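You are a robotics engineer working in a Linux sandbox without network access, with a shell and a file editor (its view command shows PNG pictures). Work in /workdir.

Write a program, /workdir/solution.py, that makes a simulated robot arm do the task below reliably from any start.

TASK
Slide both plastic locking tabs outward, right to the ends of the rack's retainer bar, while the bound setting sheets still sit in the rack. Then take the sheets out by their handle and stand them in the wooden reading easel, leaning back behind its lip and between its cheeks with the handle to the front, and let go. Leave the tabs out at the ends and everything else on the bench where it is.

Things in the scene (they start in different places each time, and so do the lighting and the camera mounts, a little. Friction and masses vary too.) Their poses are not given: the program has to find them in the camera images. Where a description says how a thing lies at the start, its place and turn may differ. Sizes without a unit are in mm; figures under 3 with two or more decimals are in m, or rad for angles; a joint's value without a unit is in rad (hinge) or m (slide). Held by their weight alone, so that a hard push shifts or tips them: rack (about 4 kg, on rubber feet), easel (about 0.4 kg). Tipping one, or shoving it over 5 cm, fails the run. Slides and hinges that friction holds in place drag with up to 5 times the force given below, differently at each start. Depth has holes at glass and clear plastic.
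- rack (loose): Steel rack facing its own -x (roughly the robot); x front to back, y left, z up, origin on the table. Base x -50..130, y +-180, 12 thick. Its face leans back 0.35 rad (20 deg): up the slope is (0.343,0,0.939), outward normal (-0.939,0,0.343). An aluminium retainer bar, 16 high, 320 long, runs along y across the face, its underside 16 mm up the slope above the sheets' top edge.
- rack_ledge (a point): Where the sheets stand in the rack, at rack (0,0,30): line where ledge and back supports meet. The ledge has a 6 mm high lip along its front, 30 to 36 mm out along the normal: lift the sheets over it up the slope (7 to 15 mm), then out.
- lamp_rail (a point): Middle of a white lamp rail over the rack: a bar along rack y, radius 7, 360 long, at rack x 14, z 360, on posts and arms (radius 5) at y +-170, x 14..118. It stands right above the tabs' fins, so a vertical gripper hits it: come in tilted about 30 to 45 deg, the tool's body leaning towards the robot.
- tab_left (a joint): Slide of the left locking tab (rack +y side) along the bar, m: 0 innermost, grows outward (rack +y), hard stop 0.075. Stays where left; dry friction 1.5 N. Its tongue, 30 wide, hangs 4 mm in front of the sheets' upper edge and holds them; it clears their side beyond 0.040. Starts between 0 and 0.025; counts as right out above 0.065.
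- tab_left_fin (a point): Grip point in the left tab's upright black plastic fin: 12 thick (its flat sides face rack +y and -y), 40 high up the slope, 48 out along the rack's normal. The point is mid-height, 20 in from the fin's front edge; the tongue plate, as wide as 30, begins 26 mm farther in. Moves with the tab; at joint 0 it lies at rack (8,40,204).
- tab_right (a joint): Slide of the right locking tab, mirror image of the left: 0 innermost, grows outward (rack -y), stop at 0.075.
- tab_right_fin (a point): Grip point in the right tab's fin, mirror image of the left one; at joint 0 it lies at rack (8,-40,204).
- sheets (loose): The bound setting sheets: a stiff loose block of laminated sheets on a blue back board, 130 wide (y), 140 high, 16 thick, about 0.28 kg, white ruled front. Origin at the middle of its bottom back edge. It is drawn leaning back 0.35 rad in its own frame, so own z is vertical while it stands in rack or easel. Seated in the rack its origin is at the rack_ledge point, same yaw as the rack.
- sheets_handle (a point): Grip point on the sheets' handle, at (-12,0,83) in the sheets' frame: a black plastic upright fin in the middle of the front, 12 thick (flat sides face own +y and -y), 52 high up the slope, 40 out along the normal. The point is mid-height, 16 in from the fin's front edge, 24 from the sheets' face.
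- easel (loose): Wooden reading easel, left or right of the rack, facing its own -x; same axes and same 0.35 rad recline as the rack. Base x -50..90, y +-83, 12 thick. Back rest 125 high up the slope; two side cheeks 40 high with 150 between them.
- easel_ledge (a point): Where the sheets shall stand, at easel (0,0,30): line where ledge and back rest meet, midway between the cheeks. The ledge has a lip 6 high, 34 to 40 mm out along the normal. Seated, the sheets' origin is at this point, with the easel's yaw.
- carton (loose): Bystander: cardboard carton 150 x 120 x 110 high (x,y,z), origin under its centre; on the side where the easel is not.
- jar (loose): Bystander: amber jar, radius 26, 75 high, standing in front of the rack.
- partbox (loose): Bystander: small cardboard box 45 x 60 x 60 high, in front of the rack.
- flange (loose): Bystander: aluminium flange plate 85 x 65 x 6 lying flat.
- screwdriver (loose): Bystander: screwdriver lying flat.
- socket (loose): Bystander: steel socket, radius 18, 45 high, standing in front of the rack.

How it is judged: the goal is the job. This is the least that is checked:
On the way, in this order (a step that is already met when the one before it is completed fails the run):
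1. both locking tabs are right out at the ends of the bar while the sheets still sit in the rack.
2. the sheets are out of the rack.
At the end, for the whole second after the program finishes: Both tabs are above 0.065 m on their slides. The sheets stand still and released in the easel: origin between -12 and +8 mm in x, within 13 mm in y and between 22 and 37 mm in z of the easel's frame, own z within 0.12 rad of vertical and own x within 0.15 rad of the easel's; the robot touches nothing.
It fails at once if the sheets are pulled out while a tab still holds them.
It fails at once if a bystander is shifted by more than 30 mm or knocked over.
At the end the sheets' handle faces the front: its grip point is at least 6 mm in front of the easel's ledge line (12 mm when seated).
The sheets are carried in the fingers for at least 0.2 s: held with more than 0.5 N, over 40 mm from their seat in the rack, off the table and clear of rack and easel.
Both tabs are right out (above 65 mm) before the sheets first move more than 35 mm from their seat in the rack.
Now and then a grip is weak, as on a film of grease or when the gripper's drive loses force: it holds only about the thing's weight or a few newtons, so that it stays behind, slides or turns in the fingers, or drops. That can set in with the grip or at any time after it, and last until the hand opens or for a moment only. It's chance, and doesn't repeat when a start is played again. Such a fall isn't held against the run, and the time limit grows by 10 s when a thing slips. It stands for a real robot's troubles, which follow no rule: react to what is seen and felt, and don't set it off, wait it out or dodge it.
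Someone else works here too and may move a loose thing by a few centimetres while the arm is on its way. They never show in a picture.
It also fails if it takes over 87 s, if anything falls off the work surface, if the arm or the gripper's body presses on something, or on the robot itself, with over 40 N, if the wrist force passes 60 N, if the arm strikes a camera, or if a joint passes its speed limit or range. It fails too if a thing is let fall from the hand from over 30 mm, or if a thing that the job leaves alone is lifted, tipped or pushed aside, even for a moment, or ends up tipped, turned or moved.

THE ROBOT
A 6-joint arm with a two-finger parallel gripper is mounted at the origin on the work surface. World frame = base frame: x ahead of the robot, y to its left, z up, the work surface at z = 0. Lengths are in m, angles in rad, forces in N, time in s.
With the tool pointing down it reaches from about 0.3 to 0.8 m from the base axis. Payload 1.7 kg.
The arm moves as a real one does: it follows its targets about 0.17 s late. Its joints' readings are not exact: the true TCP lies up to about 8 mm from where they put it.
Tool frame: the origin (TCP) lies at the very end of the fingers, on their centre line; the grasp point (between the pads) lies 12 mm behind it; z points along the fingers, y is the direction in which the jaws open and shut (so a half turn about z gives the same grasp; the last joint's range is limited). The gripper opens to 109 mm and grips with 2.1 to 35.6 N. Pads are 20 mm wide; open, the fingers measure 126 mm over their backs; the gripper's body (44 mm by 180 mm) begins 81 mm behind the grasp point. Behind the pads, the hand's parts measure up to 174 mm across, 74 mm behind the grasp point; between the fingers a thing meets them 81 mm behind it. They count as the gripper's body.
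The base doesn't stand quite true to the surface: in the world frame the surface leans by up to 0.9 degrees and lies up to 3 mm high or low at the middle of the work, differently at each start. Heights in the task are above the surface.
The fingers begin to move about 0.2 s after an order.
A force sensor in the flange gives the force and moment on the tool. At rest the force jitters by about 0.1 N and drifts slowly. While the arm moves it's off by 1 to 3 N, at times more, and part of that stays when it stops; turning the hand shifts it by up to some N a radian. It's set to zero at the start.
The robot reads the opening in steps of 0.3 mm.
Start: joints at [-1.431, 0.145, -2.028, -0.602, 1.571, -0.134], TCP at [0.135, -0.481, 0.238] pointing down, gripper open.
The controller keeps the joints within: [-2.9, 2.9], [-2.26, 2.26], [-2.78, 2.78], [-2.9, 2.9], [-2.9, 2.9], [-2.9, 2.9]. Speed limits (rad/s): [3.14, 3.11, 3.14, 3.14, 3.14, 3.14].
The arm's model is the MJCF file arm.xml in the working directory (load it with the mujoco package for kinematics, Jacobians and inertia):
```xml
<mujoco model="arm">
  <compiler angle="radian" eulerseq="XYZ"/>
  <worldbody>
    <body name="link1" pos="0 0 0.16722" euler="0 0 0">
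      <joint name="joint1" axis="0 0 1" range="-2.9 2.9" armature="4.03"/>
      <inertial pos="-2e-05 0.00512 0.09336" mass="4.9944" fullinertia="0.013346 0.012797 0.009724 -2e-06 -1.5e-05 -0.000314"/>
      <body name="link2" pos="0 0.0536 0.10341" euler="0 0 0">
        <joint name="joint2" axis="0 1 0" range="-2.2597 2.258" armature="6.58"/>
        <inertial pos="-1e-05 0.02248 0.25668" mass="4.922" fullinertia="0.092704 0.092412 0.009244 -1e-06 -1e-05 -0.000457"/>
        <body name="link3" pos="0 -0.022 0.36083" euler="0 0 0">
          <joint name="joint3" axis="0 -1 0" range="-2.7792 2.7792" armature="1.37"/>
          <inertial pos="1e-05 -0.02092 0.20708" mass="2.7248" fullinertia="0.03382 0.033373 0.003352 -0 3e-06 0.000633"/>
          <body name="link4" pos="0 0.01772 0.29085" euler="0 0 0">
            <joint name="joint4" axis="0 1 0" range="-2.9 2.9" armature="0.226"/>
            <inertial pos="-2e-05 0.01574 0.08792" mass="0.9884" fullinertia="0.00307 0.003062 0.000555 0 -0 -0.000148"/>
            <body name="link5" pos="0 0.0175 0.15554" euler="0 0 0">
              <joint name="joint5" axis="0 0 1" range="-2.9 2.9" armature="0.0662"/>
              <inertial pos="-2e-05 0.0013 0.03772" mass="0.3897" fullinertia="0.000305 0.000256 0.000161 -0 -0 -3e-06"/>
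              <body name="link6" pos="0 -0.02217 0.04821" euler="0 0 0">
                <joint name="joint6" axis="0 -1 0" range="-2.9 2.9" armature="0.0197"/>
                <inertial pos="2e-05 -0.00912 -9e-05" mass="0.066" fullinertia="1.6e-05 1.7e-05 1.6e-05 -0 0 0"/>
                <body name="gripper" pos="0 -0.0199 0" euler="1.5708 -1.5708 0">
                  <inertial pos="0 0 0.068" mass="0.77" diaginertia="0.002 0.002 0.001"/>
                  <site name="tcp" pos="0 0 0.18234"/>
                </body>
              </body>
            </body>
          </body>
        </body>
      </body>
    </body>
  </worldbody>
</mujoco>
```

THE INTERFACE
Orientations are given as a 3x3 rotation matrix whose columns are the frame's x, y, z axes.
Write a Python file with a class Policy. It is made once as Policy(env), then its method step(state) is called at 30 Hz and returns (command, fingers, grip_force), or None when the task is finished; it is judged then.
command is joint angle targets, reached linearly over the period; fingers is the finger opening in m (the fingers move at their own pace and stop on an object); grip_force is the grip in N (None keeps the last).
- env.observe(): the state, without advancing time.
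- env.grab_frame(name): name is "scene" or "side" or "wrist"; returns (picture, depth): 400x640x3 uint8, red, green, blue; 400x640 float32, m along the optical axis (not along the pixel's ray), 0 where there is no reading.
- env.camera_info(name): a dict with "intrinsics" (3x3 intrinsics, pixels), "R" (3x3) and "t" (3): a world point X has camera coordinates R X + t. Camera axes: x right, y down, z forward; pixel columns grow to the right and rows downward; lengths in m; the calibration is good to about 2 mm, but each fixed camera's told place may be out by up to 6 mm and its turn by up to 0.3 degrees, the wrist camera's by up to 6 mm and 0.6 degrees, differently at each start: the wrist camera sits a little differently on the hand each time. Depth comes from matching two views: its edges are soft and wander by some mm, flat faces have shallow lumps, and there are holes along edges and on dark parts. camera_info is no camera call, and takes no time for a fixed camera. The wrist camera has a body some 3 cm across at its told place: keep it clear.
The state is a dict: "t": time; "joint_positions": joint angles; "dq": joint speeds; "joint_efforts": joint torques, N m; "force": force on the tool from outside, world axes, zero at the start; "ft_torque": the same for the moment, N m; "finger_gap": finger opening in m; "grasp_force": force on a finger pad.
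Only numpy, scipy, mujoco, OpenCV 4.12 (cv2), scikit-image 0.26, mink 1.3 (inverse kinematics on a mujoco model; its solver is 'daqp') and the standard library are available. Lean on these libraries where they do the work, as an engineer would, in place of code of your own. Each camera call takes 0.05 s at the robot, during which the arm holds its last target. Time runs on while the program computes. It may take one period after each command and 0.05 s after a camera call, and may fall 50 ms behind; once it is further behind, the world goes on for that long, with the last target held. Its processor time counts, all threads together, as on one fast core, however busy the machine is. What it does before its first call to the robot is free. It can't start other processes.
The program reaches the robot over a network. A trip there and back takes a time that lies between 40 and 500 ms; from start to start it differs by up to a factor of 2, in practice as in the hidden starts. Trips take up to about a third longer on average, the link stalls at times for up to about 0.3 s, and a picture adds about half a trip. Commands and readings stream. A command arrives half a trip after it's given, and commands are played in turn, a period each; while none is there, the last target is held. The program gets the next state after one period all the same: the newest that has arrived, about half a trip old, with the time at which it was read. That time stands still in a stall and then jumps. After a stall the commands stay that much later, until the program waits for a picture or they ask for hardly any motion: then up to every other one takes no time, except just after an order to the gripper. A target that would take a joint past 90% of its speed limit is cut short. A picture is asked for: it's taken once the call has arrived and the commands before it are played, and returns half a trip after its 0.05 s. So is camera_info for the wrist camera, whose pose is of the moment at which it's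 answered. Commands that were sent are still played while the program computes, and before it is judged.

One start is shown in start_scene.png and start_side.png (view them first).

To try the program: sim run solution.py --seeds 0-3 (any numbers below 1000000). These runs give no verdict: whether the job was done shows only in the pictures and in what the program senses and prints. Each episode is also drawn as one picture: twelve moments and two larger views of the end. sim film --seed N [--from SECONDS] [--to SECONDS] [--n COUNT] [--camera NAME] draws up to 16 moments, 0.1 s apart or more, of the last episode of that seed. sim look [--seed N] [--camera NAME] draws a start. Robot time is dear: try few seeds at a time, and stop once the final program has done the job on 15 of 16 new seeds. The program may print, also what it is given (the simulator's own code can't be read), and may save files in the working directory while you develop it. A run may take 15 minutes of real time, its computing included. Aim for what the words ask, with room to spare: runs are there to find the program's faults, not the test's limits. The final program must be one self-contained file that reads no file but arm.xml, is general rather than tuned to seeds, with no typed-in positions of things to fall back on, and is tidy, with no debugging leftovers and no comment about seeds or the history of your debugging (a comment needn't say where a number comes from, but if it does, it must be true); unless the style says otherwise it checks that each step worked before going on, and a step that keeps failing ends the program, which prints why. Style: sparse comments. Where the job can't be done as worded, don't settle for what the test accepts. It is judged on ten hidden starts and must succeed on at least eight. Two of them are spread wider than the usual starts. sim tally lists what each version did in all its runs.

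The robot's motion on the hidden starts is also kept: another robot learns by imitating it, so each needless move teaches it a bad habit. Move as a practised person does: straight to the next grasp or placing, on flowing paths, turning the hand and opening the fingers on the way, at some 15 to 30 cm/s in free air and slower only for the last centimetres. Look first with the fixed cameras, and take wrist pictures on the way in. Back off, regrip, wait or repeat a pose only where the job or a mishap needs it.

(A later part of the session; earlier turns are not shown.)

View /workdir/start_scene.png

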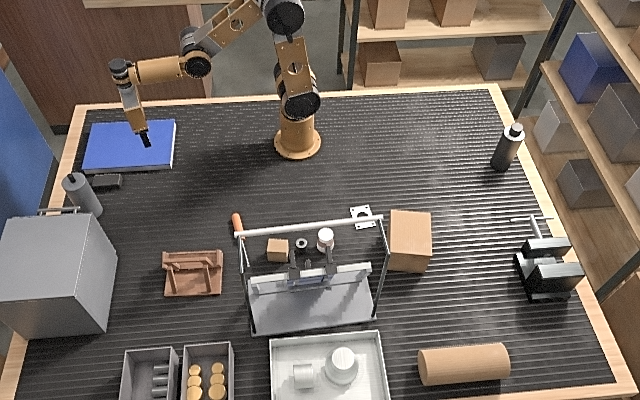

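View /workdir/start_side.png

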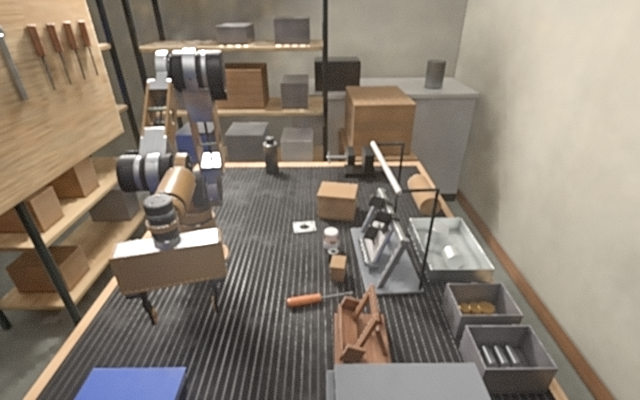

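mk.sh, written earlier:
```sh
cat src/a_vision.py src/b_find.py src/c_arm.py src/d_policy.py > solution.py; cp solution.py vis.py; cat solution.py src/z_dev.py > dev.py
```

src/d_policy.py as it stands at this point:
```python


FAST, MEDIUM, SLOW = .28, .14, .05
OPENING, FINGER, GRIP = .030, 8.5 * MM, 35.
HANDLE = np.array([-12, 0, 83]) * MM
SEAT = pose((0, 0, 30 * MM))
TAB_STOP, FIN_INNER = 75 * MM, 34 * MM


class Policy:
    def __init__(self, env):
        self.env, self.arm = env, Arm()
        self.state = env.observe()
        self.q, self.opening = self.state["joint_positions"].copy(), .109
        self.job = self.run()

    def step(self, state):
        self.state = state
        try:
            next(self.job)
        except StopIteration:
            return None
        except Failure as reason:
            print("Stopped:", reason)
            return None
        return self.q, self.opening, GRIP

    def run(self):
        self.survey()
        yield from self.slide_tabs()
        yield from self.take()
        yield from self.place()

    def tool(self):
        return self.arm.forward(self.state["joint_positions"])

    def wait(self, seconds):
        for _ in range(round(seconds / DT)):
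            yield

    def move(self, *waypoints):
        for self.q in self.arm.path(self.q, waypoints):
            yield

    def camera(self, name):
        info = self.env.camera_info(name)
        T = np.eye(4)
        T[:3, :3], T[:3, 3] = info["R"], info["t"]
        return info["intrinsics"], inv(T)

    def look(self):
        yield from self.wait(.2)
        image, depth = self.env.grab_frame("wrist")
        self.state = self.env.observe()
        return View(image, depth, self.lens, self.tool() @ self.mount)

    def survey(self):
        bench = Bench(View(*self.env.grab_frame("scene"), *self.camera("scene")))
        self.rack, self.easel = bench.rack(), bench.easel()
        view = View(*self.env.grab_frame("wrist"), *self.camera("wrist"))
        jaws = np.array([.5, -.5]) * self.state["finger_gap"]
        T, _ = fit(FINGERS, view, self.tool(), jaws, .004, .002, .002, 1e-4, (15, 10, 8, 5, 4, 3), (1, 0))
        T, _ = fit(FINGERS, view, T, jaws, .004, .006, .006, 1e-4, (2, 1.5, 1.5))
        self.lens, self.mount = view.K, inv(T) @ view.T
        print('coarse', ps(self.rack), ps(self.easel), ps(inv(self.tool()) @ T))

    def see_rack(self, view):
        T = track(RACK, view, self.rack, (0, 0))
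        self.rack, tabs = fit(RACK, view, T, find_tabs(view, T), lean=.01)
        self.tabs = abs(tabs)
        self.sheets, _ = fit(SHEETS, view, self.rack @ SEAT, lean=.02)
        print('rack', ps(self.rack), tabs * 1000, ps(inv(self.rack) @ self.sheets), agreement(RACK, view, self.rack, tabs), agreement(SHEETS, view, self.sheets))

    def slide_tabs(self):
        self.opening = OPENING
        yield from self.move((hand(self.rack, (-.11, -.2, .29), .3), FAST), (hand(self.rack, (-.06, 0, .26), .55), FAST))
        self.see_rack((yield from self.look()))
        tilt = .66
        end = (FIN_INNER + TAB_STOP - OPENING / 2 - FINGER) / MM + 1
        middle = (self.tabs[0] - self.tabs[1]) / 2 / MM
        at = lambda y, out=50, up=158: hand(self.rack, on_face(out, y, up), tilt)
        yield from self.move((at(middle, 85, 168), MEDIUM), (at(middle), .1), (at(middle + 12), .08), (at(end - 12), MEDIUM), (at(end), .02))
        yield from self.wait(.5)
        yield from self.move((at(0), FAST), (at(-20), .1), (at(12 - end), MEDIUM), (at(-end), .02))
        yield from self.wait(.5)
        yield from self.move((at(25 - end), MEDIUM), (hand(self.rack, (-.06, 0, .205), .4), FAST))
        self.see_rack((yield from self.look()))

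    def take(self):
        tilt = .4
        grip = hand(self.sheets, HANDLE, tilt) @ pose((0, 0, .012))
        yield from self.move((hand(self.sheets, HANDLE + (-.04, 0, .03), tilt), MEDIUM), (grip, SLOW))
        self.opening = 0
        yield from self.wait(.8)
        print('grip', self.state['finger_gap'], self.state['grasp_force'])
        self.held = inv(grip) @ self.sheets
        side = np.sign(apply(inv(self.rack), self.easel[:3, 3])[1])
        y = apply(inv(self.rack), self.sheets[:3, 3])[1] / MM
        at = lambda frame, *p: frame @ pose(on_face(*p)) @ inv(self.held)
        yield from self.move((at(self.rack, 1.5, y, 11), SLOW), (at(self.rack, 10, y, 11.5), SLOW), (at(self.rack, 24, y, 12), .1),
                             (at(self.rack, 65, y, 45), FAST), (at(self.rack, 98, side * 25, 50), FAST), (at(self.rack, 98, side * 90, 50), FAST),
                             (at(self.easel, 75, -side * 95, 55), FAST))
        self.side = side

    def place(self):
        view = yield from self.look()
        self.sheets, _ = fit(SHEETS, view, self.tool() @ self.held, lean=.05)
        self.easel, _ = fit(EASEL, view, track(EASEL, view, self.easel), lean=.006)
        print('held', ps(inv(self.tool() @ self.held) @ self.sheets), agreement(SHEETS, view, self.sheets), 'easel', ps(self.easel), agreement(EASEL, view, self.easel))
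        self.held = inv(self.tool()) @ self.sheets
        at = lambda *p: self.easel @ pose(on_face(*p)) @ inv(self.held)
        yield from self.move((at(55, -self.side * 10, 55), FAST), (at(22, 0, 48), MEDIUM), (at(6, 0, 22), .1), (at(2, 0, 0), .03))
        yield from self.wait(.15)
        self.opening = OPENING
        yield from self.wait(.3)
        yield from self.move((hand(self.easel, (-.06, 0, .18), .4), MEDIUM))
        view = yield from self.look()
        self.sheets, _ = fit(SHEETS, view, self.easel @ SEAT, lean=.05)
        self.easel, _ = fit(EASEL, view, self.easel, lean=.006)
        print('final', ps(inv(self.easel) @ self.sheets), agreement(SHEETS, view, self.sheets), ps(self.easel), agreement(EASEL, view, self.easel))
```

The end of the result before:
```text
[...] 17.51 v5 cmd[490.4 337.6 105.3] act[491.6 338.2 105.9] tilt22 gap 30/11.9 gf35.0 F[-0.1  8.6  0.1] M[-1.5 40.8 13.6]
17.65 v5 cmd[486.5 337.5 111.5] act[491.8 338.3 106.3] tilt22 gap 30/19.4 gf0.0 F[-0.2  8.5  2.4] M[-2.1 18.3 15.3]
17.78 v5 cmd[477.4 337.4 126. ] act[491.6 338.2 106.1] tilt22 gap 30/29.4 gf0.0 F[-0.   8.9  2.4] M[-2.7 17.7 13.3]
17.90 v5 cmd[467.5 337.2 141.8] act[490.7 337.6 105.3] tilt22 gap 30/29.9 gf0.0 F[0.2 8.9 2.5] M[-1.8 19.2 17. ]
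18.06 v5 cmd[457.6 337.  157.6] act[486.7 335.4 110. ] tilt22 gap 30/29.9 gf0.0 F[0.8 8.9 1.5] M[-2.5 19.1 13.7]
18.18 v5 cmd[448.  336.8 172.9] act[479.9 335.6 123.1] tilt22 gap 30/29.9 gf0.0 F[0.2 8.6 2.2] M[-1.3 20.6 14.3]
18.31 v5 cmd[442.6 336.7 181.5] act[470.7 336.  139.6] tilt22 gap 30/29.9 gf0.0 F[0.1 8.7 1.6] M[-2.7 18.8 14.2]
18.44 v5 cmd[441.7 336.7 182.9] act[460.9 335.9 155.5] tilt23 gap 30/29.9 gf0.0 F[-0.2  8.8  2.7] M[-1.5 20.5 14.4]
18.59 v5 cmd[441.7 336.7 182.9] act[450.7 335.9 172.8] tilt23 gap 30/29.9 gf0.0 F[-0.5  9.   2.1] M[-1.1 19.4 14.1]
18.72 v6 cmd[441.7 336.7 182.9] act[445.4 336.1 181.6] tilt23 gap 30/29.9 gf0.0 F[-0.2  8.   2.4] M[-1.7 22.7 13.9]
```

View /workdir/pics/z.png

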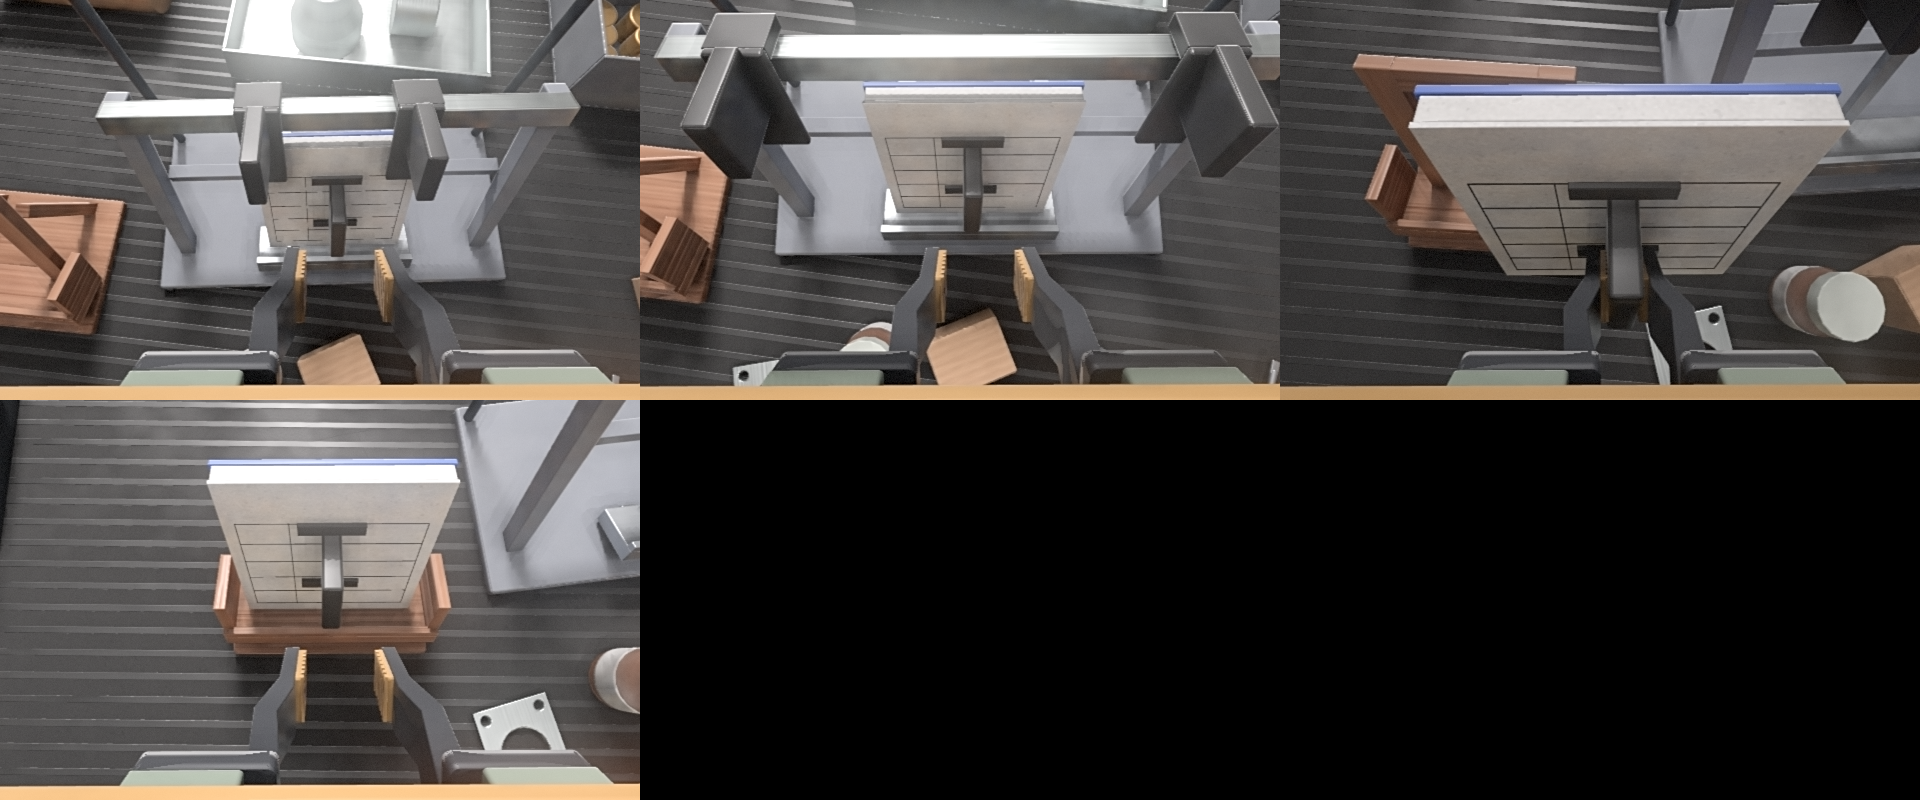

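```bash
cd /workdir; sed -i 's|FINGER) / MM + 1|FINGER) / MM + 2|; s/self.wait(.5)/self.wait(.2)/; s/at(2, 0, 0), .03/at(1.5, 0, -1), .03/; s/-side \* 95, 55/-side * 105, 55/' src/d_policy.py
python - <<'E'
s=open('src/d_policy.py').read()
s=s.replace('''        yield from self.wait(.2)
        image''','''        yield from self.wait(.27)
        image''')
open('src/d_policy.py','w').write(s)
E
sh mk.sh; sim run dev.py --seeds 2-9 | grep -v drawn
```

```text
seed 2: ran (20.03 s, 0.34 s of it while the program computed)
  peaks (forces smoothed over 0.04 s; joint_speed as a share of its limit): {'wrist_N': 14.58, 'joint_speed': 0.42}; upsets: ['easel was moved 19 mm at 15.5 s']
  printed:
    coarse [ 471.6 -102.6    0.4] [ 0.7 -0.1 -5.7] [ 418.4 -424.5   -4.8] [ 0.7 -0.2 -5.4] [-3.9  1.5  0.3] [-0.1 -0.   0.2]
    data/run_472_-103.pkl
    rack [ 485.5 -109.1    1.3] [ 0.7 -0.7 -7.9] [ 14.9 -21.7] [-0.   0.1 29.1] [ 0.2 -0.1 -0.2] 0.5940167237084506 0.5879150241420897
    rack [ 485.1 -109.     1.6] [ 0.6 -0.7 -7.9] [ 74.6 -75.6] [ 0.1 -0.4 29. ] [ 0.  -0.2 -0. ] 0.6065857796919879 0.744750030895326
    grip 0.011911 35.000454783439636
    held [-0.2  0.1 -0.1] [-0.1  0.1 -0. ] 0.7422469169333283 easel [ 415.2 -448.4   -1.2] [ 0.3 -0.7 -9. ] 0.39925343293965593
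    final [ 3.9 -1.6 20.1] [-0.2  2.3  0.1] 0.25348797332614026 [ 414.7 -449.2    4.4] [ 0.3 -0.4 -9. ] -0.12864226833292441
seed 3: ran (19.5 s, 0.2 s of it while the program computed)
  peaks (forces smoothed over 0.04 s; joint_speed as a share of its limit): {'wrist_N': 11.32, 'joint_speed': 0.41}
  printed:
    coarse [501.6 -20.   -5.7] [ 0.2 -0.9  3.4] [ 458.2 -357.7   -7.6] [ 0.2 -0.8  1.5] [ 0.7  1.  -2.1] [ 0.1 -0.1  0.1]
    data/run_502_-20.pkl
    rack [514.5 -19.7   1.6] [ 0.6 -1.3  0.9] [ 19.2 -18. ] [ 0.   0.4 29.2] [ 0.1 -0.3  0.1] 0.5377213987592699 0.6429575977976124
    rack [513.7 -19.    1.8] [ 0.6 -1.2  0.8] [ 75.2 -75.9] [ 0.1 -0.1 28.9] [ 0.  -0.2  0.1] 0.5715773309807061 0.763741532887961
    grip 0.011911 34.99826788902283
    held [-0.2  0.7  0.3] [0.1 0.1 0. ] 0.7707348513523982 easel [ 458.9 -359.6   -0.3] [ 0.3 -1.2 -0.4] 0.30062324795064876
    final [-0.3 -2.1 29.6] [0.1 0.2 0.1] 0.7925020702815944 [ 458.3 -357.9   -0.5] [ 0.4 -1.3 -0.2] 0.2773750312919908
seed 4: ran (19.78 s, 0.27 s of it while the program computed)
  peaks (forces smoothed over 0.04 s; joint_speed as a share of its limit): {'wrist_N': 15.15, 'joint_speed': 0.3}
  printed:
    coarse [590.6   2.6   3. ] [-0.1  0.3 -8. ] [511.  347.2   3.5] [-0.1  0.4 -0.3] [2.  0.9 4.4] [ 0.  -0.  -0.1]
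    data/run_591_3.pkl
    rack [609.4  -0.8   5. ] [ 0.2  0.  -7.8] [ 16.6 -12.6] [-0.2 -0.2 29.3] [ 0.3 -0.1 -0.1] 0.5064740933357853 0.6167763613333698
    rack [608.   -1.2   5. ] [ 0.2  0.1 -7.7] [ 75.  -74.2] [-0.  -0.3 29. ] [ 0.1 -0.1  0. ] 0.5870043579800219 0.7860594322803277
    grip 0.011911 15.503306686878204
    held [ 1.7  0.3 -1.9] [-0.2 -0.9  0.2] -0.8567615688526226 easel [523.9 354.7   5. ] [ 0.4  0.3 -0.9] 0.771970966952333
    final [-1.6  1.1 26.6] [-0.2  1.5 -0.4] -0.9125225803837443 [523.  354.    4.1] [ 0.5  0.4 -1. ] 0.765491763089623
seed 5: ran (19.92 s, 0.22 s of it while the program computed)
  peaks (forces smoothed over 0.04 s; joint_speed as a share of its limit): {'wrist_N': 12.28, 'joint_speed': 0.36}
  printed:
    coarse [518.9 -26.2  -1.2] [ 0.5  0.1 -3.4] [ 420.4 -384.3   -5. ] [ 0.5  0.  -5.6] [4.8 2.3 2.2] [-0.  -0.   0.1]
    data/run_519_-26.pkl
    rack [534.9 -30.2   1.6] [ 1.1 -0.6 -4.6] [ 8.5 -3.8] [-0.1  0.3 29.4] [-0.   0.  -0.1] 0.5628838311894778 0.4808299172893696
    rack [534.3 -30.1   2.3] [ 1.1 -0.6 -4.6] [ 75.3 -75.5] [ 0.3 -0.1 29. ] [-0.  -0.2  0. ] 0.5717729283422267 0.7776378694171455
    grip 0.011911 34.99124228954315
    held [-0.9  0.3 -0.1] [-0.   0.2 -0.1] 0.742577842688898 easel [ 421.1 -385.    -2.5] [ 0.7 -0.5 -7.4] 0.26164471267733175
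    final [ 0.4 -2.3 29.5] [-0.1 -0.2  0.1] 0.777860370681876 [ 421.4 -384.2   -2.2] [ 0.7 -0.5 -7.1] 0.2719921536466168
seed 6: ran (20.12 s, 0.35 s of it while the program computed)
  peaks (forces smoothed over 0.04 s; joint_speed as a share of its limit): {'wrist_N': 14.76, 'joint_speed': 0.35}
  printed:
    coarse [524.2 -20.5  -2.5] [ 0.1  0.3 -1.1] [ 407.6 -354.2   -1. ] [0.1 0.3 6.6] [ 0.5  2.5 -5.1] [ 0.1 -0.1 -0. ]
    data/run_524_-20.pkl
    rack [530.5 -25.9   4.9] [ 0.5  0.1 -2.9] [  7.  -22.1] [-0.3 -0.4 29. ] [-0.2 -0.1  0.1] 0.5527680630575739 0.579864617964659
    rack [529.3 -25.9   4.7] [ 0.5  0.2 -2.8] [ 74.5 -74.9] [-0.2  0.1 29.1] [ 0.1 -0.   0. ] 0.6208007034694565 0.7202399702710696
    grip 0.011911 34.998008608818054
    held [-4.1  0.4 -1.6] [0.1 2.3 0. ] 0.7547377389055608 easel [ 403.8 -356.7    5.3] [0.1 0.3 7.4] 0.2907755914941926
    final [-0.1 -0.5 28.9] [-0.  -0.1  0.1] 0.7541232978855069 [ 403.9 -357.3    5.7] [0.1 0.3 7.3] 0.2709298426340576
seed 7: ran (19.79 s, 0.18 s of it while the program computed)
  peaks (forces smoothed over 0.04 s; joint_speed as a share of its limit): {'wrist_N': 17.42, 'joint_speed': 0.45}
  printed:
    coarse [460.7  39.2  -3.3] [ 0.7 -0.1 -5.7] [409.8 368.7   1.3] [ 0.7 -0.2  0.4] [ 0.5 -0.8 -1. ] [-0.1 -0.1 -0.1]
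    data/run_461_39.pkl
    rack [484.7  28.5   4.7] [ 0.9 -0.6 -5.3] [ -0.4 -21.8] [ 0.2 -0.5 29.1] [ 0.2 -0.1 -0.1] 0.5282299500910782 0.5462188048318766
    rack [483.8  28.4   4.8] [ 0.9 -0.5 -5.3] [ 75.1 -76.4] [ 0.5 -0.4 28.8] [-0.  -0.3  0.1] 0.5986106579326353 0.7399594510102069
    grip 0.011911 16.73168510198593
    held [ 8.1  0.4 -5.9] [ 0.  -4.2 -0.1] 0.35314807109614077 easel [419.6 362.8   8.2] [ 1.1 -0.4 -5.5] 0.4352182289644442
    final [ 0.7  3.8 29.7] [ 0.1 -0.1  0.2] 0.7751557329385577 [419.1 361.5   7.5] [ 1.2 -0.4 -5.5] 0.2679357512062155
seed 8: ran (20.32 s, 0.26 s of it while the program computed)
  peaks (forces smoothed over 0.04 s; joint_speed as a share of its limit): {'wrist_N': 15.62, 'joint_speed': 0.31}; upsets: ['easel was moved 16 mm at 16.0 s']
  printed:
    coarse [560.2  88.8   0. ] [-0.2  0.1  3.4] [ 478.  -292.8    2.3] [-0.2  0.1 -5.9] [-0.5 -1.2 -2.1] [-0.1 -0.1  0.2]
    data/run_560_89.pkl
    rack [561.5  82.4   3.4] [ 0.3 -0.4  4. ] [ 17.9 -21.6] [-0.2 -0.2 29. ] [ 0.  -0.1 -0.2] 0.4998703864788369 0.5936819827196861
    rack [559.7  81.7   2.6] [ 0.2 -0.2  4.1] [ 74.6 -75.4] [-0.  -0.3 29. ] [-0.1 -0.   0.2] 0.6155492896086284 0.7307538714742491
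    grip 0.011911 34.991029500961304
    held [-0.1  0.1 -0.1] [-0.   0.  -0.3] 0.7311811664861336 easel [ 464.8 -308.6    3.4] [-0.2 -0.2 -6.4] 0.3434780644691734
    final [ 0.3 -3.8 29.2] [ 0.1 -0.2 -0.1] 0.760213742574171 [ 463.3 -306.1    3. ] [-0.2 -0.2 -6.4] 0.029558942974135183
seed 9: ran (19.87 s, 0.24 s of it while the program computed)
  peaks (forces smoothed over 0.04 s; joint_speed as a share of its limit): {'wrist_N': 35.24, 'joint_speed': 0.28}; upsets: ['easel was moved 22 mm at 15.5 s']
  printed:
    coarse [583.1  -6.8   2.2] [-0.   0.3  5.7] [ 439.2 -337.     2.9] [-0.   0.3 -9.2] [ 0.7  3.  -2.1] [-0. -0.  0.]
    data/run_583_-7.pkl
    rack [593.3 -15.1   2.3] [-0.  -0.4  4. ] [24.2 -3. ] [-0.5 -0.1 29.3] [-0.1  0.  -0.1] 0.5167910588516492 0.568427152783483
    rack [592.4 -15.3   2.4] [-0.1 -0.3  4. ] [ 74.6 -74.4] [-0.4 -0.2 29.1] [-0.1  0.1  0. ] 0.6171803137243159 0.7678264978422064
    grip 0.011911 34.9963903427124
    held [-0.4  0.5 -0.8] [ 0.  -0.2 -0. ] 0.7672321041186162 easel [ 440.1 -347.2    5.4] [ -0.5  -0.4 -10.7] 0.259360927750301
    final [ 1.9  1.4 28.9] [1.5 0.2 1.3] 0.2181530252759602 [ 441.1 -348.7    6.3] [-0.7 -0.4 -7.8] 0.19616631694496156
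8 run
```

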